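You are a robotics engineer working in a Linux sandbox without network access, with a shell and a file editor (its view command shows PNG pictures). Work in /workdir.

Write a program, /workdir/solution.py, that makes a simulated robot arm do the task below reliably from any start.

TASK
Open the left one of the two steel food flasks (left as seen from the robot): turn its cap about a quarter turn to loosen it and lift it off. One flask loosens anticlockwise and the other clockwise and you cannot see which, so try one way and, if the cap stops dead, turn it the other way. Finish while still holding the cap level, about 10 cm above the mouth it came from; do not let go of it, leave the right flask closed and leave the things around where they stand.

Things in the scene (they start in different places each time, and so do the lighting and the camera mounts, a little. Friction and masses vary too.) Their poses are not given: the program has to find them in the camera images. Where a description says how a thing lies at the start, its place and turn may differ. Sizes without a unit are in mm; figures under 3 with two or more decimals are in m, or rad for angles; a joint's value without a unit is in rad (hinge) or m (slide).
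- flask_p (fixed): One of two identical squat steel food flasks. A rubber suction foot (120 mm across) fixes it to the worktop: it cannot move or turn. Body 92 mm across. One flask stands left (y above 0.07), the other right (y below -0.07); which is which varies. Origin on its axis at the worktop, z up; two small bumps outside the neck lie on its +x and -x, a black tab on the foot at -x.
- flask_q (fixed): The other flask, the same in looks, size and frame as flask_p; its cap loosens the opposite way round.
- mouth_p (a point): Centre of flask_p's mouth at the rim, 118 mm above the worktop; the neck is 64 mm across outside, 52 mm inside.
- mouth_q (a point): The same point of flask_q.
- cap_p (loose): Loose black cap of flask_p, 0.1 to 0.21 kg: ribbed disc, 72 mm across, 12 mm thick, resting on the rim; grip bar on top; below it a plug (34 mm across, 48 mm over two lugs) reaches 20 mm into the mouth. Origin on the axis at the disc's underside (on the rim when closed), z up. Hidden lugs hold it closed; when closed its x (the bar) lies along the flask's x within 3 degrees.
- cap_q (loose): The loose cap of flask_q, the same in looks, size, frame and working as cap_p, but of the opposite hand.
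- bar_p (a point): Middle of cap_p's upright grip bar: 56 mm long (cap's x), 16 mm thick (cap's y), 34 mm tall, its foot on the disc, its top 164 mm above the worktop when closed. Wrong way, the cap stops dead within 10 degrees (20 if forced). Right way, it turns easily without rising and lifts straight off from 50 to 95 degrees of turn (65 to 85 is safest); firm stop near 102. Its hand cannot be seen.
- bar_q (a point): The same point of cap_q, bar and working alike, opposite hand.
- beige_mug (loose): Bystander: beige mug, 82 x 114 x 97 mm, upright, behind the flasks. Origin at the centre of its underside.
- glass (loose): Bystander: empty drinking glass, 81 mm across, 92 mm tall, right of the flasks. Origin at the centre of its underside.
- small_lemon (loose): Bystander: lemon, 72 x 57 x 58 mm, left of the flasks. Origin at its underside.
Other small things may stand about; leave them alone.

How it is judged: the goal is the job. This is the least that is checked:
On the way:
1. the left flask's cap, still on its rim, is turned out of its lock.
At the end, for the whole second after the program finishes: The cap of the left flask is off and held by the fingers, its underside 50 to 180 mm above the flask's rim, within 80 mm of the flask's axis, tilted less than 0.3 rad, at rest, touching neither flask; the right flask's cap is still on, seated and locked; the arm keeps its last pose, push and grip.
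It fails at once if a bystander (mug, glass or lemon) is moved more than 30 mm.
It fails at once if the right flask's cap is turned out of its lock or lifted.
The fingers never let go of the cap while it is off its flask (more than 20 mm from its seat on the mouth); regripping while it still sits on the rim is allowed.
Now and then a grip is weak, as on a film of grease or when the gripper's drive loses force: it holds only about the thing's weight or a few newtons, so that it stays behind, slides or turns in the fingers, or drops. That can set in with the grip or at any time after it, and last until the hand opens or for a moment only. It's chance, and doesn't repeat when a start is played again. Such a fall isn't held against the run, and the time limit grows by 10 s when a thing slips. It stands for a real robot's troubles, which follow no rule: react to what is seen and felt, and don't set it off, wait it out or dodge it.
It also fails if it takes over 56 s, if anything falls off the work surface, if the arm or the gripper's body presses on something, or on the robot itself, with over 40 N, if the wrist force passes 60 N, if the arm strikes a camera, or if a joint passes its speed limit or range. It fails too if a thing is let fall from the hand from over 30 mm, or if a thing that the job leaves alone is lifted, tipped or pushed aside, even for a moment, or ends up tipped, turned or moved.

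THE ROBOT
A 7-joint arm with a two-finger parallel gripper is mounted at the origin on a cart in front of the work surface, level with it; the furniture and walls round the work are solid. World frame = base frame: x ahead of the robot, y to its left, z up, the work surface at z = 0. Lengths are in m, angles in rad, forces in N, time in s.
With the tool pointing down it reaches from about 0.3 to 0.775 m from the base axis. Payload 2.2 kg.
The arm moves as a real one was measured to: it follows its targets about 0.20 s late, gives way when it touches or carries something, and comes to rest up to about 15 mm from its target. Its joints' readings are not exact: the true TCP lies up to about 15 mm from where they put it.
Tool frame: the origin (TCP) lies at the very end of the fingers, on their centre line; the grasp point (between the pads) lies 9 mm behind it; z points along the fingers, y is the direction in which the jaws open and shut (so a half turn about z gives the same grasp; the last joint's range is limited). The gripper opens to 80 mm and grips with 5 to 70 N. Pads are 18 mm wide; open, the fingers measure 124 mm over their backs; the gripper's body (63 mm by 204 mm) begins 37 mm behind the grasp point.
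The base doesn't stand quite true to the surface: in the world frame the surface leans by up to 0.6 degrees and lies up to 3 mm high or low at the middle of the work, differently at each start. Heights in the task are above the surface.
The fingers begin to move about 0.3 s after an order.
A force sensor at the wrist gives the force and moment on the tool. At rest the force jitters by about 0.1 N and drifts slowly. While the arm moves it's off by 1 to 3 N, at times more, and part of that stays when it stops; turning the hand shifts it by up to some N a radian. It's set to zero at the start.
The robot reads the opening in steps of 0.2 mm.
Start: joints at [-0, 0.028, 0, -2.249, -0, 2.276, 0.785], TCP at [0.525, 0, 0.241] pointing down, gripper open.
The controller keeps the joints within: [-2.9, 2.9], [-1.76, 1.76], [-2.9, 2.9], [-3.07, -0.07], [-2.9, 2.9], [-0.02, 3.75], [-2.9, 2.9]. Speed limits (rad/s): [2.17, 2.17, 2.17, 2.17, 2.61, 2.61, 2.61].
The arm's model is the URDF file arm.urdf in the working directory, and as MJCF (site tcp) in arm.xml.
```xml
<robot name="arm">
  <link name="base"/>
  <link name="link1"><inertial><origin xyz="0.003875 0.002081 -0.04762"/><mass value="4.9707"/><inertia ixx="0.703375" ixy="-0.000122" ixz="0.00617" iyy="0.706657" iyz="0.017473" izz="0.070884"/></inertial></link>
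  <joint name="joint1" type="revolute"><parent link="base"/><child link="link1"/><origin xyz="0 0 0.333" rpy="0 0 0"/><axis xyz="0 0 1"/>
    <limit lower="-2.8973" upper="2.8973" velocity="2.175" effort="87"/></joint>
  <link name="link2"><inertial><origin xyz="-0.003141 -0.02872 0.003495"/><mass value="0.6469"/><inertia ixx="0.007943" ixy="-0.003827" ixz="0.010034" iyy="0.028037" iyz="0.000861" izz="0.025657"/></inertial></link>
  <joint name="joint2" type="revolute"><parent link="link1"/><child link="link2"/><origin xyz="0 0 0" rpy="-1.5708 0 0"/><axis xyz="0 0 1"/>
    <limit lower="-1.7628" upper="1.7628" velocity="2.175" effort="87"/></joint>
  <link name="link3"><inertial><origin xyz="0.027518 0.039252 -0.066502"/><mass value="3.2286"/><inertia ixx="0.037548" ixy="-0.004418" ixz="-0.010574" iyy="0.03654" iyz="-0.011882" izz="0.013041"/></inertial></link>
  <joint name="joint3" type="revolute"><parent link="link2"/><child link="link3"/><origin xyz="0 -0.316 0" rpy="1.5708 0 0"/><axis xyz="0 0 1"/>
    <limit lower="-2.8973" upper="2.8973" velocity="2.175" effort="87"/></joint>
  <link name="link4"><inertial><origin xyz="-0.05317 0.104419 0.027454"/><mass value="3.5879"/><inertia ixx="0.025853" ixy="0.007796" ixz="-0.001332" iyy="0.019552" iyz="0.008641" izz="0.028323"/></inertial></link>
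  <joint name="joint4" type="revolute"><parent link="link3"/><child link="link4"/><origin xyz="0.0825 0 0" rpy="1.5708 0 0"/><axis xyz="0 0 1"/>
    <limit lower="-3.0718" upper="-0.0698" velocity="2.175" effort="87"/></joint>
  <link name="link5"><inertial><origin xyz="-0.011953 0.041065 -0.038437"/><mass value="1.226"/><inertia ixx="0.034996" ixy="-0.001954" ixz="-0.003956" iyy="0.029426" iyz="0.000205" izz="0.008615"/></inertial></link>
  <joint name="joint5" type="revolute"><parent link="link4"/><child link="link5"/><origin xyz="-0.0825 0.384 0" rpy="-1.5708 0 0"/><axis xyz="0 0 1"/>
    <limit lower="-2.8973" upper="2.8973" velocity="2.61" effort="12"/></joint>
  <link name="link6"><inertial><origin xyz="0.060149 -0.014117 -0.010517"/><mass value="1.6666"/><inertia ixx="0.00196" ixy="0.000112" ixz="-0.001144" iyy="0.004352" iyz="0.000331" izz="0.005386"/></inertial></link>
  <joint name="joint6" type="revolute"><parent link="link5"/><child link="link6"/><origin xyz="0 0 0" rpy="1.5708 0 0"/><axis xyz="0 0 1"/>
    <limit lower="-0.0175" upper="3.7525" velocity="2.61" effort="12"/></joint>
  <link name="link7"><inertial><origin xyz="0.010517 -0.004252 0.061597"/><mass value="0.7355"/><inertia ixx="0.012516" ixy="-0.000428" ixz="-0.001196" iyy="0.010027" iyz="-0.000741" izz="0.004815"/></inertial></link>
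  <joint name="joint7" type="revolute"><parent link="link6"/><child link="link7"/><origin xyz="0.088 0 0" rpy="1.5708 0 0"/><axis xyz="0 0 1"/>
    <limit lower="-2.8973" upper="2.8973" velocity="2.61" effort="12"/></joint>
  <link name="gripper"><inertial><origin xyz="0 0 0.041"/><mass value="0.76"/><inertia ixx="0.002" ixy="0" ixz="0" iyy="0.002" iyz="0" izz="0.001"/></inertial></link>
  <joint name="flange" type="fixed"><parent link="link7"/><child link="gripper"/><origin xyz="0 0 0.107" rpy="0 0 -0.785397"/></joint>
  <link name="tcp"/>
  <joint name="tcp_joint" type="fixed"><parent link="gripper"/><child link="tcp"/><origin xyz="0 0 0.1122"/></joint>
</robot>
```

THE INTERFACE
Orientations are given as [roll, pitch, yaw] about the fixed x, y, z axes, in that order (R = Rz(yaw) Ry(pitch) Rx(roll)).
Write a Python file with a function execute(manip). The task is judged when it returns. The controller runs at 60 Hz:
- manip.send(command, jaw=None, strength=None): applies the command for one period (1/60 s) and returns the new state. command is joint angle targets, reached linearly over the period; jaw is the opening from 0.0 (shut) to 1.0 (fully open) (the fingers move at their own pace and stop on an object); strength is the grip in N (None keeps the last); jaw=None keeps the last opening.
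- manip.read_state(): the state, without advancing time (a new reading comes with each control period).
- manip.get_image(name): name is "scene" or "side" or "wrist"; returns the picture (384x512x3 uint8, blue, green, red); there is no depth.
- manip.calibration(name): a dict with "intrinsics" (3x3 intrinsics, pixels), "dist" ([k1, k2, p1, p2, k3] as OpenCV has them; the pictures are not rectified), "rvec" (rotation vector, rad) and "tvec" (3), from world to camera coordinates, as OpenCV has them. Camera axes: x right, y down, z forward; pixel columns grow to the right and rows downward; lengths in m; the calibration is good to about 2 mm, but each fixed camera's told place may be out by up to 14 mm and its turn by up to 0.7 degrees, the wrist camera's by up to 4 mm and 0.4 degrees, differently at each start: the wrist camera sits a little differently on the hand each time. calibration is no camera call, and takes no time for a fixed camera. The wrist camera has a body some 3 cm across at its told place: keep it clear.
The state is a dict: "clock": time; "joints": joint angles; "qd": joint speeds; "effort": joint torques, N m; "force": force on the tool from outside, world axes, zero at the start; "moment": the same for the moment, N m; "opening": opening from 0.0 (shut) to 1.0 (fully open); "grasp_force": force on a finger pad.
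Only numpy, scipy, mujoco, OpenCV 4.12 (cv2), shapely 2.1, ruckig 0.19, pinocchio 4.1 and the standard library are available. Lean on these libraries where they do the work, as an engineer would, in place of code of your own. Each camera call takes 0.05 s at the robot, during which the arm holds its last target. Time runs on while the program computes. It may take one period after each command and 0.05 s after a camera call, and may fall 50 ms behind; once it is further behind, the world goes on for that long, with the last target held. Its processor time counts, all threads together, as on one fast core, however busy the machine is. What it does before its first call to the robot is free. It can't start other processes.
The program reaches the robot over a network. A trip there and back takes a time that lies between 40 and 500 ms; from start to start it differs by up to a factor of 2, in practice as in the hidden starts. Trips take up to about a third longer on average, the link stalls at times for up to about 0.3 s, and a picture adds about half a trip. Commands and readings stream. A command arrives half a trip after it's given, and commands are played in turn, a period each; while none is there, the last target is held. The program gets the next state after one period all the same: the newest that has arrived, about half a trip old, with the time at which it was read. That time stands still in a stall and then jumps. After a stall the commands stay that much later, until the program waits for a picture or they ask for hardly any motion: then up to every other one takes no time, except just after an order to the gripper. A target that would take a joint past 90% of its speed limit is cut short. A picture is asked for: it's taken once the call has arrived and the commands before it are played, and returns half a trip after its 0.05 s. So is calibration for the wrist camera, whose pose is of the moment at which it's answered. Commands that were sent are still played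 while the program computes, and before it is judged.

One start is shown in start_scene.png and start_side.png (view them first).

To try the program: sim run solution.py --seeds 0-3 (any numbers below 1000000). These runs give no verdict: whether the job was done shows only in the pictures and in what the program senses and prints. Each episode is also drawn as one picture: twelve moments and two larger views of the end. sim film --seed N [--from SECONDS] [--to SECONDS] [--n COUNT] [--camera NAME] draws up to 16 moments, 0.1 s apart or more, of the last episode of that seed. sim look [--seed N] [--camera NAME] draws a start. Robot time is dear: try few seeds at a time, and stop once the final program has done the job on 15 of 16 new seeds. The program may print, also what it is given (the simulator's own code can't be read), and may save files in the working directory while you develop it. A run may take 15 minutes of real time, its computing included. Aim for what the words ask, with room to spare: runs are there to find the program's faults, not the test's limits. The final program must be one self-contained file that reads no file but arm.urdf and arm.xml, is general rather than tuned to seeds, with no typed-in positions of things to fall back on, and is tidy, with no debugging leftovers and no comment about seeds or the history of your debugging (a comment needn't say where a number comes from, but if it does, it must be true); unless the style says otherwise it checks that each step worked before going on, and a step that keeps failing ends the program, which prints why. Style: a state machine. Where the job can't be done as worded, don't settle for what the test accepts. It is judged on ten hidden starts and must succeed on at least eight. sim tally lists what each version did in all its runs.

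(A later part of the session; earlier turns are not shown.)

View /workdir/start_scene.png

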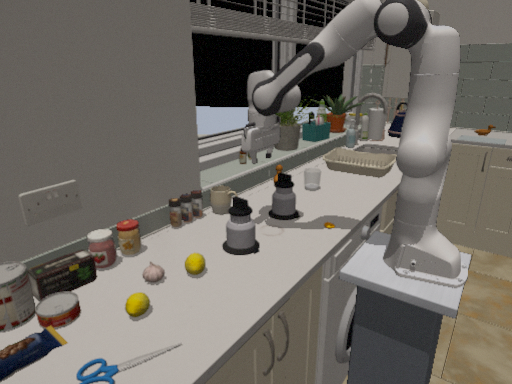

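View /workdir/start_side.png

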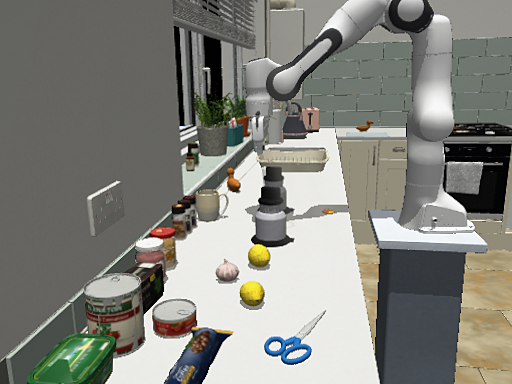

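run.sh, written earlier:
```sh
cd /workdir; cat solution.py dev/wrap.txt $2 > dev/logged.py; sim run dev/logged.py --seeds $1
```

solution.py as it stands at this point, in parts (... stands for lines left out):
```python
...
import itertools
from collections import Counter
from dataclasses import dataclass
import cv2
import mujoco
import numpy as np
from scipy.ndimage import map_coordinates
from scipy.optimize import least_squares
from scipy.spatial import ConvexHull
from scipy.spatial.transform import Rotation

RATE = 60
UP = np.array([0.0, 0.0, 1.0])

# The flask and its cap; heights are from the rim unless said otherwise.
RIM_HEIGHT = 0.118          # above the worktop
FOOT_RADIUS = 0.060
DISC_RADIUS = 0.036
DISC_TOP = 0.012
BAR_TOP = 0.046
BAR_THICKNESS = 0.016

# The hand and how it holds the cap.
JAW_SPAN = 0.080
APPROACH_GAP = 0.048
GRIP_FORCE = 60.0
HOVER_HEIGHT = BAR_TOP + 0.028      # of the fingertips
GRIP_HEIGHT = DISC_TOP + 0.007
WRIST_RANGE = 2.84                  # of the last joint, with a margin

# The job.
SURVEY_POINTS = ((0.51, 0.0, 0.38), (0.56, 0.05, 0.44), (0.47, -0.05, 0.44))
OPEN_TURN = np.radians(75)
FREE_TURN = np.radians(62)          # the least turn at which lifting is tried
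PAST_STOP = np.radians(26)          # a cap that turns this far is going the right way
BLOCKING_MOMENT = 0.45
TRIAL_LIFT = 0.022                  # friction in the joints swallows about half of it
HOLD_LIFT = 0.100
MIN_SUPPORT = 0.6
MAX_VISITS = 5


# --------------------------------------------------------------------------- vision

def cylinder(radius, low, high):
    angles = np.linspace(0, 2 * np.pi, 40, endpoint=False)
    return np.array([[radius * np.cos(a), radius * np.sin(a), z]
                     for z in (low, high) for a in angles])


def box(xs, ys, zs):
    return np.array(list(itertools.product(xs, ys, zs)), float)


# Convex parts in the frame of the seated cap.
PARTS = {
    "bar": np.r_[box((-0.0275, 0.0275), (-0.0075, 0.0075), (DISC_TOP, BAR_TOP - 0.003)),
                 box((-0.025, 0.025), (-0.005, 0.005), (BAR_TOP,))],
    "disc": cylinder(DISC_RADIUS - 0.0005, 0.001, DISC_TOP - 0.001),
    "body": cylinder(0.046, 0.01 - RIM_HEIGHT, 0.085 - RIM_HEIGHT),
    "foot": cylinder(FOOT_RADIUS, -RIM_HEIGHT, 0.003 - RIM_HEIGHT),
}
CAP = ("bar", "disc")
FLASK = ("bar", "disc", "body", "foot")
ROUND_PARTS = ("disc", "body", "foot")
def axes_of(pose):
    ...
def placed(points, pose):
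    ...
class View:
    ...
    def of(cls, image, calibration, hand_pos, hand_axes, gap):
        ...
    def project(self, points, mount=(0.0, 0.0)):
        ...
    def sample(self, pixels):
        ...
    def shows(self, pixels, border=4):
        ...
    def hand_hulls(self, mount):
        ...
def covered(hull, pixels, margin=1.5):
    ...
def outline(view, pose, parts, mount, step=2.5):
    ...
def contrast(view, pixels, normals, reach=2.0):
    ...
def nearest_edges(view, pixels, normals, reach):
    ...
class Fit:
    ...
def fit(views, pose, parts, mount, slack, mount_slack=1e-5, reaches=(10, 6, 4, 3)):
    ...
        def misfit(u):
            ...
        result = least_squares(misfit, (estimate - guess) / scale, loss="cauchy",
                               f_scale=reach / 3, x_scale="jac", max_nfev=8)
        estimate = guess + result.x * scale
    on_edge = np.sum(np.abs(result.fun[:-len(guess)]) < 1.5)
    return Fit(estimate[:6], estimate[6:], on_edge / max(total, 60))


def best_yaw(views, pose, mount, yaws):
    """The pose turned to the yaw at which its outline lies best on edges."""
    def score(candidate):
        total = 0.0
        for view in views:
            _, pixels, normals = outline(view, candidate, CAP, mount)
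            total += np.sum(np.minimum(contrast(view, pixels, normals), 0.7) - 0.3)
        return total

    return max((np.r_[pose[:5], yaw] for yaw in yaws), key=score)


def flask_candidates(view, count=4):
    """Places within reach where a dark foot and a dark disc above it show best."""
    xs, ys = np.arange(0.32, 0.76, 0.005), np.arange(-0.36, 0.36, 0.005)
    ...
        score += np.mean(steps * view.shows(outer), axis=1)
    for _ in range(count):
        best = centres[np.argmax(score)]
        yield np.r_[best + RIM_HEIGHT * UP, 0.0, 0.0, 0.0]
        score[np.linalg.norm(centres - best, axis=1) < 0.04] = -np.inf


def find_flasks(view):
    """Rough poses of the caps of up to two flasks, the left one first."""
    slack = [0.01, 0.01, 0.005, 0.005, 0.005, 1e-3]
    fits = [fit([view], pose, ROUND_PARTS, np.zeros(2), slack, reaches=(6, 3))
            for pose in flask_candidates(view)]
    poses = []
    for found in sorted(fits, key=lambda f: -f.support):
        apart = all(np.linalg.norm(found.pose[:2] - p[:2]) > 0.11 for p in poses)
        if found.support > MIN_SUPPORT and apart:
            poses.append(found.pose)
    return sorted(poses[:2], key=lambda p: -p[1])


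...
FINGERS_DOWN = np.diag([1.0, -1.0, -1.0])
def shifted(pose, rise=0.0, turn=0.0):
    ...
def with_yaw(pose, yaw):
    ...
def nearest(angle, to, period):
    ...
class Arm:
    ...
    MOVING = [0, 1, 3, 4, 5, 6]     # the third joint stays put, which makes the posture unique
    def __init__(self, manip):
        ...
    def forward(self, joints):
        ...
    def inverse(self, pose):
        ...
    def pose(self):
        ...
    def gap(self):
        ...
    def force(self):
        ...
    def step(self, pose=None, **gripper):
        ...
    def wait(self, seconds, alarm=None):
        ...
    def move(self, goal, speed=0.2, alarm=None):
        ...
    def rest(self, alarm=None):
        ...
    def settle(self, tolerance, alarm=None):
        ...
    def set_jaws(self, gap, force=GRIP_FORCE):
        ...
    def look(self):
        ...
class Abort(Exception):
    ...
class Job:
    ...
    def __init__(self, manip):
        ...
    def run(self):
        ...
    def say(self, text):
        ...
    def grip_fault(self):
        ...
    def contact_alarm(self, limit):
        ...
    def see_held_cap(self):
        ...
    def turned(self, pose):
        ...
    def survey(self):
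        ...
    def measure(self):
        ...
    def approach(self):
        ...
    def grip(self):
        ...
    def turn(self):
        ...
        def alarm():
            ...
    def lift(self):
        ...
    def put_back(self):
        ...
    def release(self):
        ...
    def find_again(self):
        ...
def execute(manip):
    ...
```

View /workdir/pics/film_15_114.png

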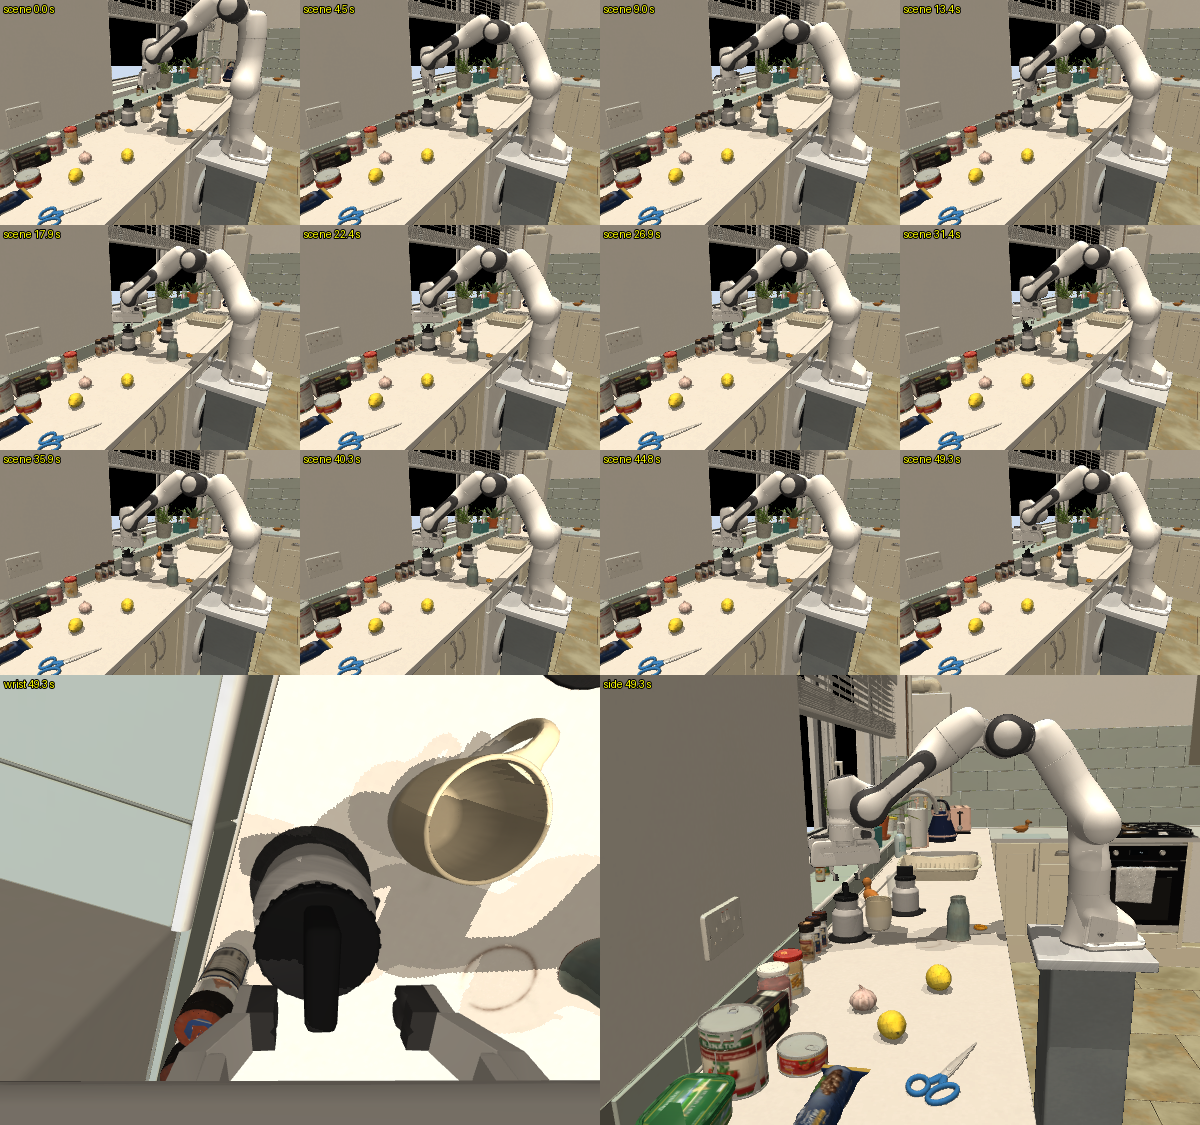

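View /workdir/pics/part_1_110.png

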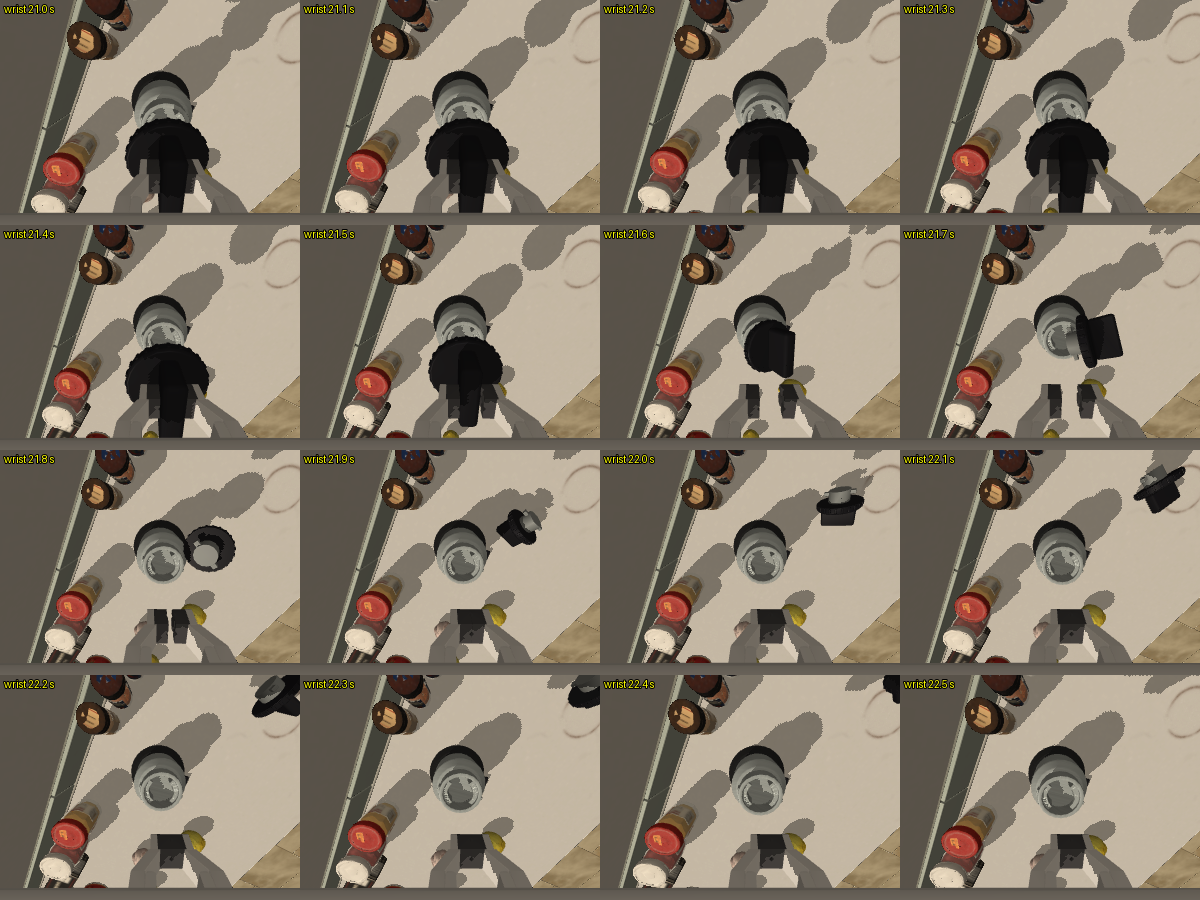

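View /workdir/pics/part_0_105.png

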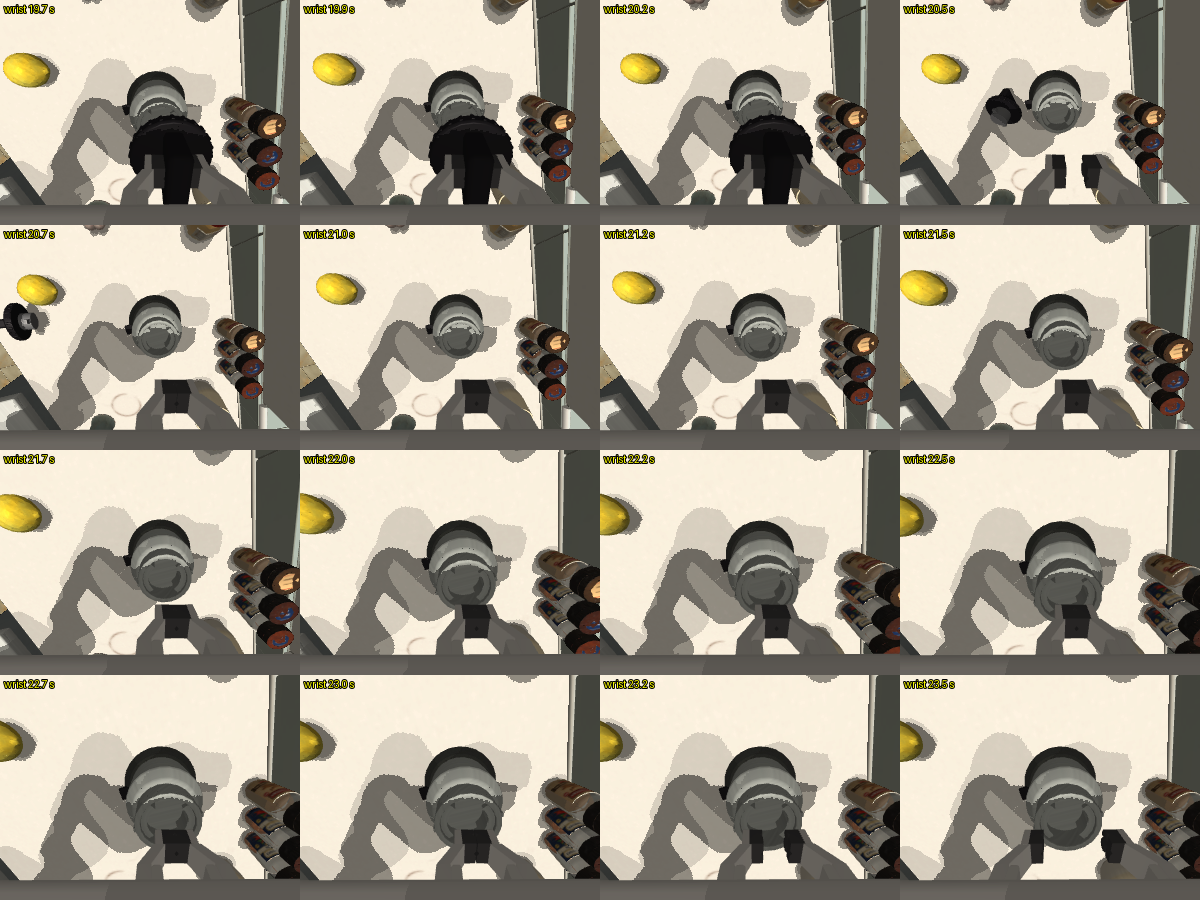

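```bash
cd /workdir; python3 - <<'EOF'
s=open('solution.py').read()
a=s.index('# The flask and its cap;'); b=s.index('# ----')
s=s[:a]+'''# The flask and its cap; heights are from the rim unless said otherwise.
RIM_HEIGHT = 0.118          # above the worktop
FOOT_RADIUS = 0.060
DISC_RADIUS = 0.036
DISC_TOP = 0.012
BAR_TOP = 0.046
BAR_LENGTH = 0.056
BAR_THICKNESS = 0.016

# The hand and how it holds the cap.
JAW_SPAN = 0.080
GRIP_FORCE = 60.0
HOVER_HEIGHT = BAR_TOP + 0.040      # of the fingertips
GRIP_HEIGHT = DISC_TOP + 0.007
WRIST_RANGE = 2.84                  # of the last joint, with a margin
FREE_REACH = 0.66                   # up to this x the hand can spin clear of the back wall

# The job.
SURVEY_POINTS = ((0.51, 0.0, 0.38), (0.56, 0.14, 0.40), (0.56, -0.14, 0.40))
OPEN_TURN = np.radians(75)
LEAST_TURN = np.radians(63)         # lifting is not tried below this
PAST_STOP = np.radians(22)          # a cap that turns this far is going the right way
TURN_RATE = 0.33
BLOCKING_MOMENT = 0.4
TRIAL_LIFT = 0.022                  # friction in the joints swallows about half of it
HOLD_LIFT = 0.100
MIN_SUPPORT = 0.75                  # share of an outline that must be found in the picture
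MAX_VISITS = 5


class Abort(Exception):
    """The job cannot go on."""


'''+s[b:]
a=s.index('def find_flasks'); 
s=s[:a]+'''def fit_flasks(view):
    slack = [0.01, 0.01, 0.005, 0.005, 0.005, 1e-3]
    return [fit([view], pose, ROUND_PARTS, np.zeros(2), slack, reaches=(6, 3))
            for pose in flask_candidates(view)]


def best_two(fits):
    """The poses of the (up to) two best distinct flasks, the left one first."""
    poses = []
    for found in sorted(fits, key=lambda f: -f.support):
        apart = all(np.linalg.norm(found.pose[:2] - p[:2]) > 1.8 * FOOT_RADIUS for p in poses)
        if found.support > MIN_SUPPORT and apart:
            poses.append(found.pose)
    return sorted(poses[:2], key=lambda p: -p[1])


# --------------------------------------------------------------------------- motion

FINGERS_DOWN = np.diag([1.0, -1.0, -1.0])

# Which numbers of the hand's pose are steered.
NO_AXES = np.zeros(6)
ALL_AXES = np.ones(6)
ALL_BUT_HEIGHT = np.array([1, 1, 0, 1, 1, 1])
SIDEWAYS = np.array([1, 1, 0, 1, 1, 0])


def shifted(pose, rise=0.0, turn=0.0):
    """The pose moved along and about its own upright axis."""
    return pose + np.r_[rise * axes_of(pose)[:, 2], 0.0, 0.0, turn]


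def with_yaw(pose, yaw):
    return np.r_[pose[:5], yaw]


def nearest(angle, to, period):
    return angle + period * np.round((to - angle) / period)


class Arm:
    """Moves the hand between poses.  A hand with the pose of a cap points down its axis.

    Moves take an alarm: a function that returns a report when the move must stop.
    They return that report, or None.
    """

    MOVING = [0, 1, 3, 4, 5, 6]     # the third joint stays put, which makes the posture unique
    STEERING_GAIN = 1.6             # per second
    TRIM_LIMIT = np.array([0.012, 0.012, 0.015, 0.05, 0.05, 0.04])

    def __init__(self, manip):
        self.manip = manip
        self.model = mujoco.MjModel.from_xml_path("arm.xml")
        self.data = mujoco.MjData(self.model)
        self.state = manip.read_state()
        self.joints = np.array(self.state["joints"], float)
        self.free_force = np.zeros(3)
        self.trim = np.zeros(6)     # added to the target against friction and sag
        self.target = np.zeros(6)
        self.target = self.pose()

    def forward(self, joints):
        self.data.qpos[:] = joints
        mujoco.mj_kinematics(self.model, self.data)
        return self.data.site_xpos[0].copy(), self.data.site_xmat[0].reshape(3, 3).copy()

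    def inverse(self, pose):
        goal_axes = axes_of(pose) @ FINGERS_DOWN
        joints, jacobian = self.joints.copy(), np.zeros((6, 7))
        for _ in range(30):
            pos, axes = self.forward(joints)
            error = np.r_[pose[:3] - pos, Rotation.from_matrix(goal_axes @ axes.T).as_rotvec()]
            if np.abs(error).max() < 2e-5:
                return joints
            mujoco.mj_comPos(self.model, self.data)
            mujoco.mj_jacSite(self.model, self.data, jacobian[:3], jacobian[3:], 0)
            joints[self.MOVING] += np.linalg.solve(jacobian[:, self.MOVING], error)
        raise Abort(f"the point {pose[:3].round(3)} is out of reach")

    def pose(self):
        """The hand's pose as the joints read it."""
        pos, axes = self.forward(self.state["joints"])
        yaw, *lean = Rotation.from_matrix(axes @ FINGERS_DOWN).as_euler("zxy")
        return np.r_[pos, lean, nearest(yaw, self.target[5], 2 * np.pi)]

    def middle_yaw(self):
        """The hand's yaw with the last joint in the middle of its range."""
        return self.target[5] + self.trim[5] + self.joints[6]

    def reachable_yaw(self, yaw):
        middle = self.middle_yaw()
        return np.clip(yaw, middle - WRIST_RANGE, middle + WRIST_RANGE)

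    @property
    def gap(self):
        return self.state["opening"] * JAW_SPAN

    @property
    def force(self):
        return self.state["force"] - self.free_force

    def zero_force(self):
        self.free_force = np.array(self.state["force"])

    def step(self, target=None, steer=NO_AXES, **gripper):
        """One control period; the steered axes' errors are integrated into the trim."""
        if target is not None:
            self.target = target
        change = steer * (self.target - self.pose()) * self.STEERING_GAIN / RATE
        self.trim = np.clip(self.trim + change, -self.TRIM_LIMIT, self.TRIM_LIMIT)
        self.joints = self.inverse(self.target + self.trim)
        self.state = self.manip.send(self.joints, **gripper)

    def follow(self, targets, alarm=None, steer=NO_AXES):
        for target in targets:
            self.step(target, steer)
            if alarm and (report := alarm()):
                self.halt()
                return report
        return None

    def halt(self):
        """Take the target back to where the hand is, so that it stops pushing."""
        start, here = self.target + self.trim, self.pose()
        self.trim = np.zeros(6)
        self.follow(np.linspace(start, here, RATE // 6))

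    def wait(self, seconds, alarm=None, steer=NO_AXES):
        return self.follow([self.target] * round(seconds * RATE), alarm, steer)

    def move(self, goal, speed=0.2, alarm=None, steer=NO_AXES):
        """Go straight to the goal and come to rest."""
        start = self.target
        seconds = 0.3 + max(np.linalg.norm(goal[:3] - start[:3]) / speed,
                            np.linalg.norm(goal[3:5] - start[3:5]) / 0.4,
                            abs(goal[5] - start[5]) / 1.3)
        u = np.linspace(0, 1, round(seconds * RATE))[:, None]
        return (self.follow(start + (goal - start) * u * u * (3 - 2 * u), alarm, steer)
                or self.wait(0.3, alarm, steer) or self.rest(alarm))

    def rest(self, alarm=None):
        for _ in range(20):
            report = self.wait(0.05, alarm)
            if report or np.abs(self.state["qd"]).max() < 0.015:
                break
        return report

    def settle(self, tolerance, alarm=None):
        """Steer until the readings put the hand on its target."""
        for _ in range(15):
            if np.linalg.norm((self.pose() - self.target)[:3]) < tolerance:
                break
            if report := self.wait(0.1, alarm, ALL_AXES):
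                return report
        return self.rest(alarm)

    def set_jaws(self, gap):
        """Order the jaws to a gap and wait until they have stopped."""
        self.step(jaw=gap / JAW_SPAN, strength=GRIP_FORCE)
        start = self.gap
        for _ in range(12):
            before = self.gap
            self.wait(0.15)
            if abs(self.gap - start) > 0.002 and abs(self.gap - before) < 0.0005:
                break

    def look(self):
        image = self.manip.get_image("wrist")
        calibration = self.manip.calibration("wrist")
        self.step()
        return View.of(image, calibration, *self.forward(self.state["joints"]), self.gap)


# --------------------------------------------------------------------------- the job

class Job:
    """Each state is a method that does one step, checks it and returns the next state."""

    def __init__(self, manip):
        self.arm = Arm(manip)
        self.visits = Counter()
        self.mount = np.zeros(2)    # the wrist camera's shift from its told place
        self.seat = None            # pose of the closed cap
        self.cap = None             # pose of the cap when it was last seen or turned
        self.askew = False          # the cap lies on the mouth, but not down on the rim
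        self.direction = 1          # the way to loosen: 1 is anticlockwise
        self.across = 0.0           # hand's yaw less the cap's: a right angle grips the bar's ends
        self.held_edge = None       # pixels and normals of the cap's edge before it is lifted

    def run(self):
        state = self.survey
        while state:
            self.visits[state] += 1
            if self.visits[state] > MAX_VISITS:
                raise Abort(f"the step '{state.__name__}' keeps failing")
            state = state()

    def say(self, text):
        print(f"{self.arm.state['clock']:5.1f} s  {text}")

    # Geometry of the grip

    @property
    def grip_width(self):
        return BAR_LENGTH if self.across else BAR_THICKNESS

    @property
    def open_gap(self):
        return min(self.grip_width + 0.034, JAW_SPAN)

    def hand_over(self, cap, height):
        """The hand's pose in line with the bar, the fingertips at a height above the cap."""
        return with_yaw(shifted(cap, height), self.arm.reachable_yaw(cap[5] + self.across))

    def hand_over_mouth(self, lift):
        """The hand's pose that holds the cap level, lifted straight up from the rim."""
        return self.hand_over(with_yaw(self.seat, self.cap[5]), GRIP_HEIGHT + lift)

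    def offset_from_seat(self, cap):
        """How far a cap is from the flask's axis, and how high above the rim."""
        local = (cap[:3] - self.seat[:3]) @ axes_of(self.seat)
        return np.linalg.norm(local[:2]), local[2]

    # Checks

    def grip_fault(self):
        if self.arm.gap < self.grip_width - 0.004:
            return "empty"
        if self.arm.gap > self.grip_width + 0.003:
            return "spread"
        if self.arm.state["grasp_force"] < GRIP_FORCE / 4:
            return "weak"
        return None

    def fit_held_cap(self, view):
        """The cap between the fingers, however far it has slid down in them."""
        hand = self.arm.pose()
        slack = [0.002, 0.002, 0.01, 0.01, 0.01, 0.01]
        guesses = [shifted(hand, -GRIP_HEIGHT - slid, -self.across)
                   for slid in (0.0, 0.008, 0.016, 0.024)]
        return max((fit([view], guess, CAP, self.mount, slack, reaches=(8, 4))
                    for guess in guesses), key=lambda f: f.support)

    def note_held_edge(self):
        view = self.arm.look()
        _, pixels, normals = outline(view, self.fit_held_cap(view).pose, CAP, self.mount)
        edges, clear = nearest_edges(view, pixels, normals, 3)
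        self.held_edge = edges[clear], normals[clear]

    def slide_fault(self):
        """The camera is on the hand, so a cap that is held fast keeps its place in the picture."""
        pixels, normals = self.held_edge
        edges, clear = nearest_edges(self.arm.look(), pixels, normals, 5)
        in_place = clear & (np.linalg.norm(edges - pixels, axis=1) < 2.0)
        print("   in place", in_place.sum(), len(pixels))
        return self.grip_fault() or (None if in_place.sum() > 0.45 * len(pixels) else "sliding")

    # States

    def survey(self):
        """Find both flasks from above and choose the left one."""
        fits = []
        for point in SURVEY_POINTS:
            self.arm.move(np.r_[point, 0.0, 0.0, 0.0])
            fits += fit_flasks(self.arm.look())
            flasks = best_two(fits)
            if len(flasks) == 2:
                self.cap = flasks[0]
                self.say(f"flasks at {flasks[0][:2].round(3)} and {flasks[1][:2].round(3)}")
                return self.measure
        raise Abort("the two flasks cannot both be found")

    def measure(self):
        """Turn the camera round the cap to find its pose and the camera's own shift."""
        x, y, z = self.cap[:3]
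        views = []
        for yaw in (-1.0, 0.0, 1.0):
            self.arm.move(np.array([min(x, FREE_REACH), y, z + HOVER_HEIGHT, 0.0, 0.0, yaw]))
            views.append(self.arm.look())
        slack = [0.01, 0.01, 0.01, 0.02, 0.02, 0.1]
        found = fit(views, self.cap, ROUND_PARTS, self.mount, slack, 0.004, reaches=(14, 8, 4))
        pose = best_yaw(views, found.pose, found.mount, 0.0)
        found = fit(views, pose, FLASK, found.mount, slack, 0.004, reaches=(5, 3))
        self.say(f"cap at {found.pose[:3].round(3)}, bar at {np.degrees(found.pose[5]):.0f} "
                 f"degrees, {found.support:.0%} of the outline found")
        if found.support < MIN_SUPPORT:
            return self.survey
        # Of the two grips half a turn apart, take the one that lets the wrist turn either way.
        yaw = nearest(found.pose[5], self.arm.middle_yaw(), np.pi)
        self.seat = self.cap = with_yaw(found.pose, yaw)
        self.mount = found.mount
        return self.approach

    def approach(self):
        """Lower the fingers on either side of the bar."""
        arm = self.arm

        def alarm():
            return np.linalg.norm(arm.force) > 8.0

        arm.step(jaw=self.open_gap / JAW_SPAN)
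        hover = self.hand_over(self.cap, HOVER_HEIGHT)
        if hover[0] > FREE_REACH:
            arm.move(with_yaw(arm.target, hover[5]))
        arm.move(hover)
        arm.zero_force()
        if (arm.move(self.hand_over(self.cap, GRIP_HEIGHT), 0.05, alarm, ALL_BUT_HEIGHT)
                or arm.settle(0.0015, alarm)):
            self.say("the hand touched something on the way down")
            return self.back_off
        return self.grip

    def grip(self):
        """Close the jaws and check that they hold the bar."""
        self.arm.set_jaws(0.0)
        fault = self.grip_fault()
        self.say(f"grip: {fault or 'good'}, gap {1000 * self.arm.gap:.1f} mm")
        if fault:
            return self.release
        return self.trial_lift if self.askew else self.turn

    def turn(self):
        """Turn the cap slowly to its open angle, feeling for a stop."""
        arm = self.arm
        start = self.hand_over(with_yaw(self.cap, arm.target[5] - self.across), GRIP_HEIGHT)
        open_cap = with_yaw(self.cap, self.seat[5] + self.direction * OPEN_TURN)
        goal = self.hand_over(open_cap, GRIP_HEIGHT)
        way = np.sign(goal[5] - start[5])

        def alarm():
            blocked = -way * arm.state["moment"][2] > BLOCKING_MOMENT
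            return "blocked" if blocked else self.grip_fault()

        path = np.linspace(start, goal, 2 + round(abs(goal[5] - start[5]) / TURN_RATE * RATE))
        report = arm.follow(path, alarm, SIDEWAYS) or arm.wait(0.3, alarm, SIDEWAYS)
        arm.wait(0.3 if report else 0.0)
        report = arm.rest(self.grip_fault) or report
        self.cap = with_yaw(self.cap, arm.pose()[5] - self.across)
        turned = self.cap[5] - self.seat[5]
        self.say(f"turn: {report or 'free'}, at {np.degrees(turned):.0f} degrees")
        if report not in (None, "blocked"):
            return self.release
        if self.direction * turned > LEAST_TURN:
            return self.trial_lift
        if report and self.direction * turned < PAST_STOP:
            self.direction = -self.direction
            return self.turn
        # The cap is loose but the hand cannot follow it further: go on with the other grip.
        arm.set_jaws(self.open_gap)
        self.across = 0.0 if self.across else -self.direction * np.pi / 2
        return self.back_off

    def raise_cap(self, goal, speed, tolerance):
        """Lift the hand, and say what is wrong unless the cap has come along."""
        def alarm():
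            return self.grip_fault() or ("snagged" if self.arm.force[2] < -15.0 else None)

        fault = (self.arm.move(goal, speed, alarm, ALL_BUT_HEIGHT)
                 or self.arm.settle(tolerance, alarm) or self.slide_fault())
        aside, height = self.offset_from_seat(shifted(self.arm.pose(), -GRIP_HEIGHT))
        self.say(f"lift: {fault or 'good'}, {1000 * height:.0f} mm up, "
                 f"{1000 * aside:.0f} mm from the axis")
        return fault

    def trial_lift(self):
        """Lift just enough to see whether the cap is free and stays in the fingers."""
        self.note_held_edge()
        goal = self.hand_over(self.cap, GRIP_HEIGHT + TRIAL_LIFT)
        return self.put_back if self.raise_cap(goal, 0.025, TRIAL_LIFT) else self.lift

    def lift(self):
        """Lift the cap to its height and finish if it is still held fast."""
        return self.put_back if self.raise_cap(self.hand_over_mouth(HOLD_LIFT), 0.06, 0.004) else None

    def put_back(self):
        """Set a badly held cap back on the flask; the fingers open only once it is there."""
        arm = self.arm

        def alarm():
            return self.grip_fault() == "empty" or arm.force[2] > 5.0

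        arm.move(self.hand_over(self.cap, GRIP_HEIGHT), 0.05, alarm, ALL_BUT_HEIGHT)
        arm.wait(0.3)
        if self.grip_fault() == "empty":
            self.say("the cap has left the fingers")
            return self.release
        found = self.fit_held_cap(arm.look())
        height = min(self.offset_from_seat(cap)[1]
                     for cap in (found.pose, shifted(arm.pose(), -GRIP_HEIGHT)))
        self.say(f"put back: {1000 * height:.0f} mm above the rim")
        return self.release if height < 0.015 else self.trial_lift

    def release(self):
        self.arm.set_jaws(self.open_gap)
        return self.back_off

    def back_off(self):
        """Rise clear of the bar and look whether the cap sits on the rim."""
        arm = self.arm
        arm.move(with_yaw(shifted(self.seat, HOVER_HEIGHT + 0.01), arm.target[5]), 0.1)
        views = [arm.look()]
        slack = [0.003, 0.003, 0.003, 0.005, 0.005, 0.1]
        found = self.fit_cap(views, [self.seat], slack)
        aside, height = self.offset_from_seat(found.pose)
        print("   back_off", found, aside, height)
        if found.support < MIN_SUPPORT or aside > 0.006 or abs(height) > 0.004:
            return self.find_askew
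        self.cap = np.r_[found.pose[:2], self.seat[2:5], found.pose[5]]
        self.askew = False
        self.say(f"the cap sits on the rim, at {np.degrees(self.cap[5] - self.seat[5]):.0f} degrees")
        return self.approach

    def find_askew(self):
        """Look from two sides for a cap that has landed high or tilted on the mouth."""
        arm = self.arm
        views = [arm.look()]
        arm.move(shifted(arm.target, turn=np.sign(self.seat[5] - arm.target[5])))
        views.append(arm.look())
        raised = shifted(self.seat, 0.01)
        leans = ((0.0, 0.0), (0.3, 0.0), (-0.3, 0.0), (0.0, 0.3), (0.0, -0.3))
        guesses = [raised + np.r_[0.0, 0.0, 0.0, lean, 0.0] for lean in leans]
        found = self.fit_cap(views, guesses, [0.01, 0.01, 0.01, 0.15, 0.15, 0.1])
        aside, height = self.offset_from_seat(found.pose)
        print("   askew", found, aside, height)
        if found.support < MIN_SUPPORT or aside > 0.03 or not -0.006 < height < 0.035:
            raise Abort("the cap is no longer on the flask, and cannot be picked up elsewhere")
        self.cap, self.askew = found.pose, height > 0.004
        self.say(f"the cap lies {1000 * height:.0f} mm above the rim")
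        return self.approach

    def fit_cap(self, views, guesses, slack):
        """Fit the cap alone: first its disc, then the turn of its bar."""
        disc = max((fit(views, guess, ("disc",), self.mount, slack, reaches=(14, 8, 4))
                    for guess in guesses), key=lambda f: f.support)
        pose = best_yaw(views, disc.pose, self.mount, self.seat[5] + self.direction * np.pi / 4)
        return fit(views, pose, CAP, self.mount, slack, reaches=(6, 4, 3))


def execute(manip):
    try:
        Job(manip).run()
        print("done: the cap is held above the left flask")
    except Abort as reason:
        print(f"stopped: {reason}")
'''
s=s.replace('''def best_yaw(views, pose, mount, yaws):
    """The pose turned to the yaw at which its outline lies best on edges."""''','''def best_yaw(views, pose, mount, middle):
    """The cap's pose at the yaw, within a right angle of middle, that best explains its edges."""''')
s=s.replace("    return max((np.r_[pose[:5], yaw] for yaw in yaws), key=score)","    yaws = middle + np.radians(np.arange(-88, 90, 4))\n    return max((with_yaw(pose, yaw) for yaw in yaws), key=score)")
open('solution.py','w').write(s)
EOF
bash dev/run.sh 105,110,114,121 dev/inj_drop.txt | cut -c1-220
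```

```text
seed 105: ran (31.72 s, 0.83 s of it while the program computed)
  peaks (forces smoothed over 0.04 s; joint_speed as a share of its limit): {'wrist_N': 6.0, 'joint_speed': 0.53}
  printed:
      3.9 s  flasks at [0.613 0.258] and [ 0.559 -0.299]
     10.3 s  cap at [0.605 0.266 0.126], bar at -3 degrees, 92% of the outline found
     15.6 s  grip: good, gap 15.6 mm
     20.2 s  turn: free, at 74 degrees
       in place 90 90
     22.6 s  lift: good, 7 mm up, 1 mm from the axis
    INJECT 23.9917
     24.8 s  lift: weak, 91 mm up, 3 mm from the axis
     25.4 s  the cap has left the fingers
       back_off Fit(pose=array([ 0.6051,  0.2608,  0.0994, -0.0064, -0.0163, -0.1529]), mount=array([ 0.0001, -0.0035]), support=np.float64(0.7142857142857143)) 0.004999150330966658 -0.02689149835880813
       askew Fit(pose=array([ 0.6037,  0.2631,  0.1039,  0.0261, -0.079 , -0.2361]), mount=array([ 0.0001, -0.0035]), support=np.float64(0.5608695652173913)) 0.003412778944852815 -0.02235730436598644
    stopped: the cap is no longer on the flask, and cannot be picked up elsewhere
    dev/data/r_218763310.pkl
seed 110: ran (31.62 s, 0.88 s of it while the program computed)
  peaks (forces smoothed over 0.04 s; joint_speed as a share of its limit): {'wrist_N': 4.39, 'joint_speed': 0.52}
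  printed:
      1.9 s  flasks at [0.635 0.252] and [ 0.46  -0.154]
      8.8 s  cap at [0.624 0.261 0.127], bar at 8 degrees, 93% of the outline found
     14.5 s  grip: good, gap 15.6 mm
     15.7 s  turn: blocked, at 5 degrees
     20.6 s  turn: free, at -74 degrees
       in place 84 84
     22.7 s  lift: good, 12 mm up, 1 mm from the axis
    INJECT 23.95
     24.5 s  lift: weak, 91 mm up, 1 mm from the axis
     25.1 s  the cap has left the fingers
       back_off Fit(pose=array([ 0.6203,  0.2628,  0.0919, -0.0028, -0.0334,  0.3592]), mount=array([ 0.0031, -0.0001]), support=np.float64(0.40384615384615385)) 0.005308434703334406 -0.03529146820256566
       askew Fit(pose=array([ 0.6243,  0.2513,  0.1157,  0.0764, -0.4751, -0.3562]), mount=array([ 0.0031, -0.0001]), support=np.float64(0.3282442748091603)) 0.009196075872793827 -0.011702088359475936
    stopped: the cap is no longer on the flask, and cannot be picked up elsewhere
    dev/data/r_218761856.pkl
seed 114: ran (32.27 s, 0.79 s of it while the program computed)
  peaks (forces smoothed over 0.04 s; joint_speed as a share of its limit): {'wrist_N': 11.83, 'joint_speed': 0.52}
  printed:
      1.6 s  flasks at [ 0.697 -0.005] and [ 0.542 -0.284]
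      7.8 s  cap at [0.694 0.004 0.122], bar at -1 degrees, 92% of the outline found
     15.1 s  grip: good, gap 15.7 mm
     16.4 s  turn: blocked, at 6 degrees
     21.6 s  turn: blocked, at -64 degrees
       in place 81 81
     23.7 s  lift: good, 4 mm up, 2 mm from the axis
    INJECT 24.9667
     25.6 s  lift: weak, 87 mm up, 3 mm from the axis
     26.1 s  the cap has left the fingers
       back_off Fit(pose=array([ 0.6908,  0.0113,  0.078 , -0.0193,  0.0182,  0.3798]), mount=array([ 0.0023, -0.0001]), support=np.float64(0.7395833333333334)) 0.009776622225821286 -0.04337646734120966
       askew Fit(pose=array([ 0.695 ,  0.0078,  0.0948,  0.0507, -0.2865,  0.515 ]), mount=array([ 0.0023, -0.0001]), support=np.float64(0.4186046511627907)) 0.004676007327451217 -0.026743230640375166
    stopped: the cap is no longer on the flask, and cannot be picked up elsewhere
    dev/data/r_218769178.pkl
seed 121: ran (29.57 s, 1.33 s of it while the program computed)
  peaks (forces smoothed over 0.04 s; joint_speed as a share of its limit): {'wrist_N': 6.3, 'joint_speed': 0.52}
  printed:
      1.9 s  flasks at [0.645 0.057] and [ 0.513 -0.207]
      8.4 s  cap at [0.639 0.067 0.125], bar at 4 degrees, 94% of the outline found
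     13.4 s  grip: good, gap 15.6 mm
     18.2 s  turn: free, at 74 degrees
       in place 91 91
     20.4 s  lift: good, 8 mm up, 1 mm from the axis
    INJECT 21.6083
     22.2 s  lift: weak, 91 mm up, 3 mm from the axis
     22.8 s  the cap has left the fingers
       back_off Fit(pose=array([ 0.6393,  0.0778,  0.1242, -0.0084, -0.0204,  0.0773]), mount=array([-0.0015, -0.0025]), support=np.float64(0.45161290322580644)) 0.010540497074883855 -0.00038692428613402367
       askew Fit(pose=array([ 0.6421,  0.0743,  0.1187, -0.3614, -0.3327,  2.0513]), mount=array([-0.0015, -0.0025]), support=np.float64(0.33070866141732286)) 0.007568467612290187 -0.005948426109021125
    stopped: the cap is no longer on the flask, and cannot be picked up elsewhere
    dev/data/r_218757476.pkl
seed 105 drawn, picture: /workdir/pics/film_19_105.png
seed 110 drawn, picture: /workdir/pics/film_19_110.png
seed 114 drawn, picture: /workdir/pics/film_19_114.png
seed 121 drawn, picture: /workdir/pics/film_19_121.png
4 run
```

```bash
cd /workdir; a=$(sim film --seed 121 --from 22.0 --to 23.1 --n 12 --camera wrist | awk '{print $2}'); b=$(sim film --seed 110 --from 24.2 --to 25.3 --n 12 --camera wrist| awk '{print $2}'); python3 - <<EOF
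import cv2,numpy as np
cv2.imwrite('dev/v.png',np.vstack([cv2.imread('$a'),cv2.imread('$b')]))
cv2.imwrite('dev/v2.png',np.vstack([cv2.imread(f'pics/film_19_{s}.png')[675:] for s in (105,110,114,121)]))
EOF
```

View /workdir/dev/v.png

View /workdir/dev/v2.png

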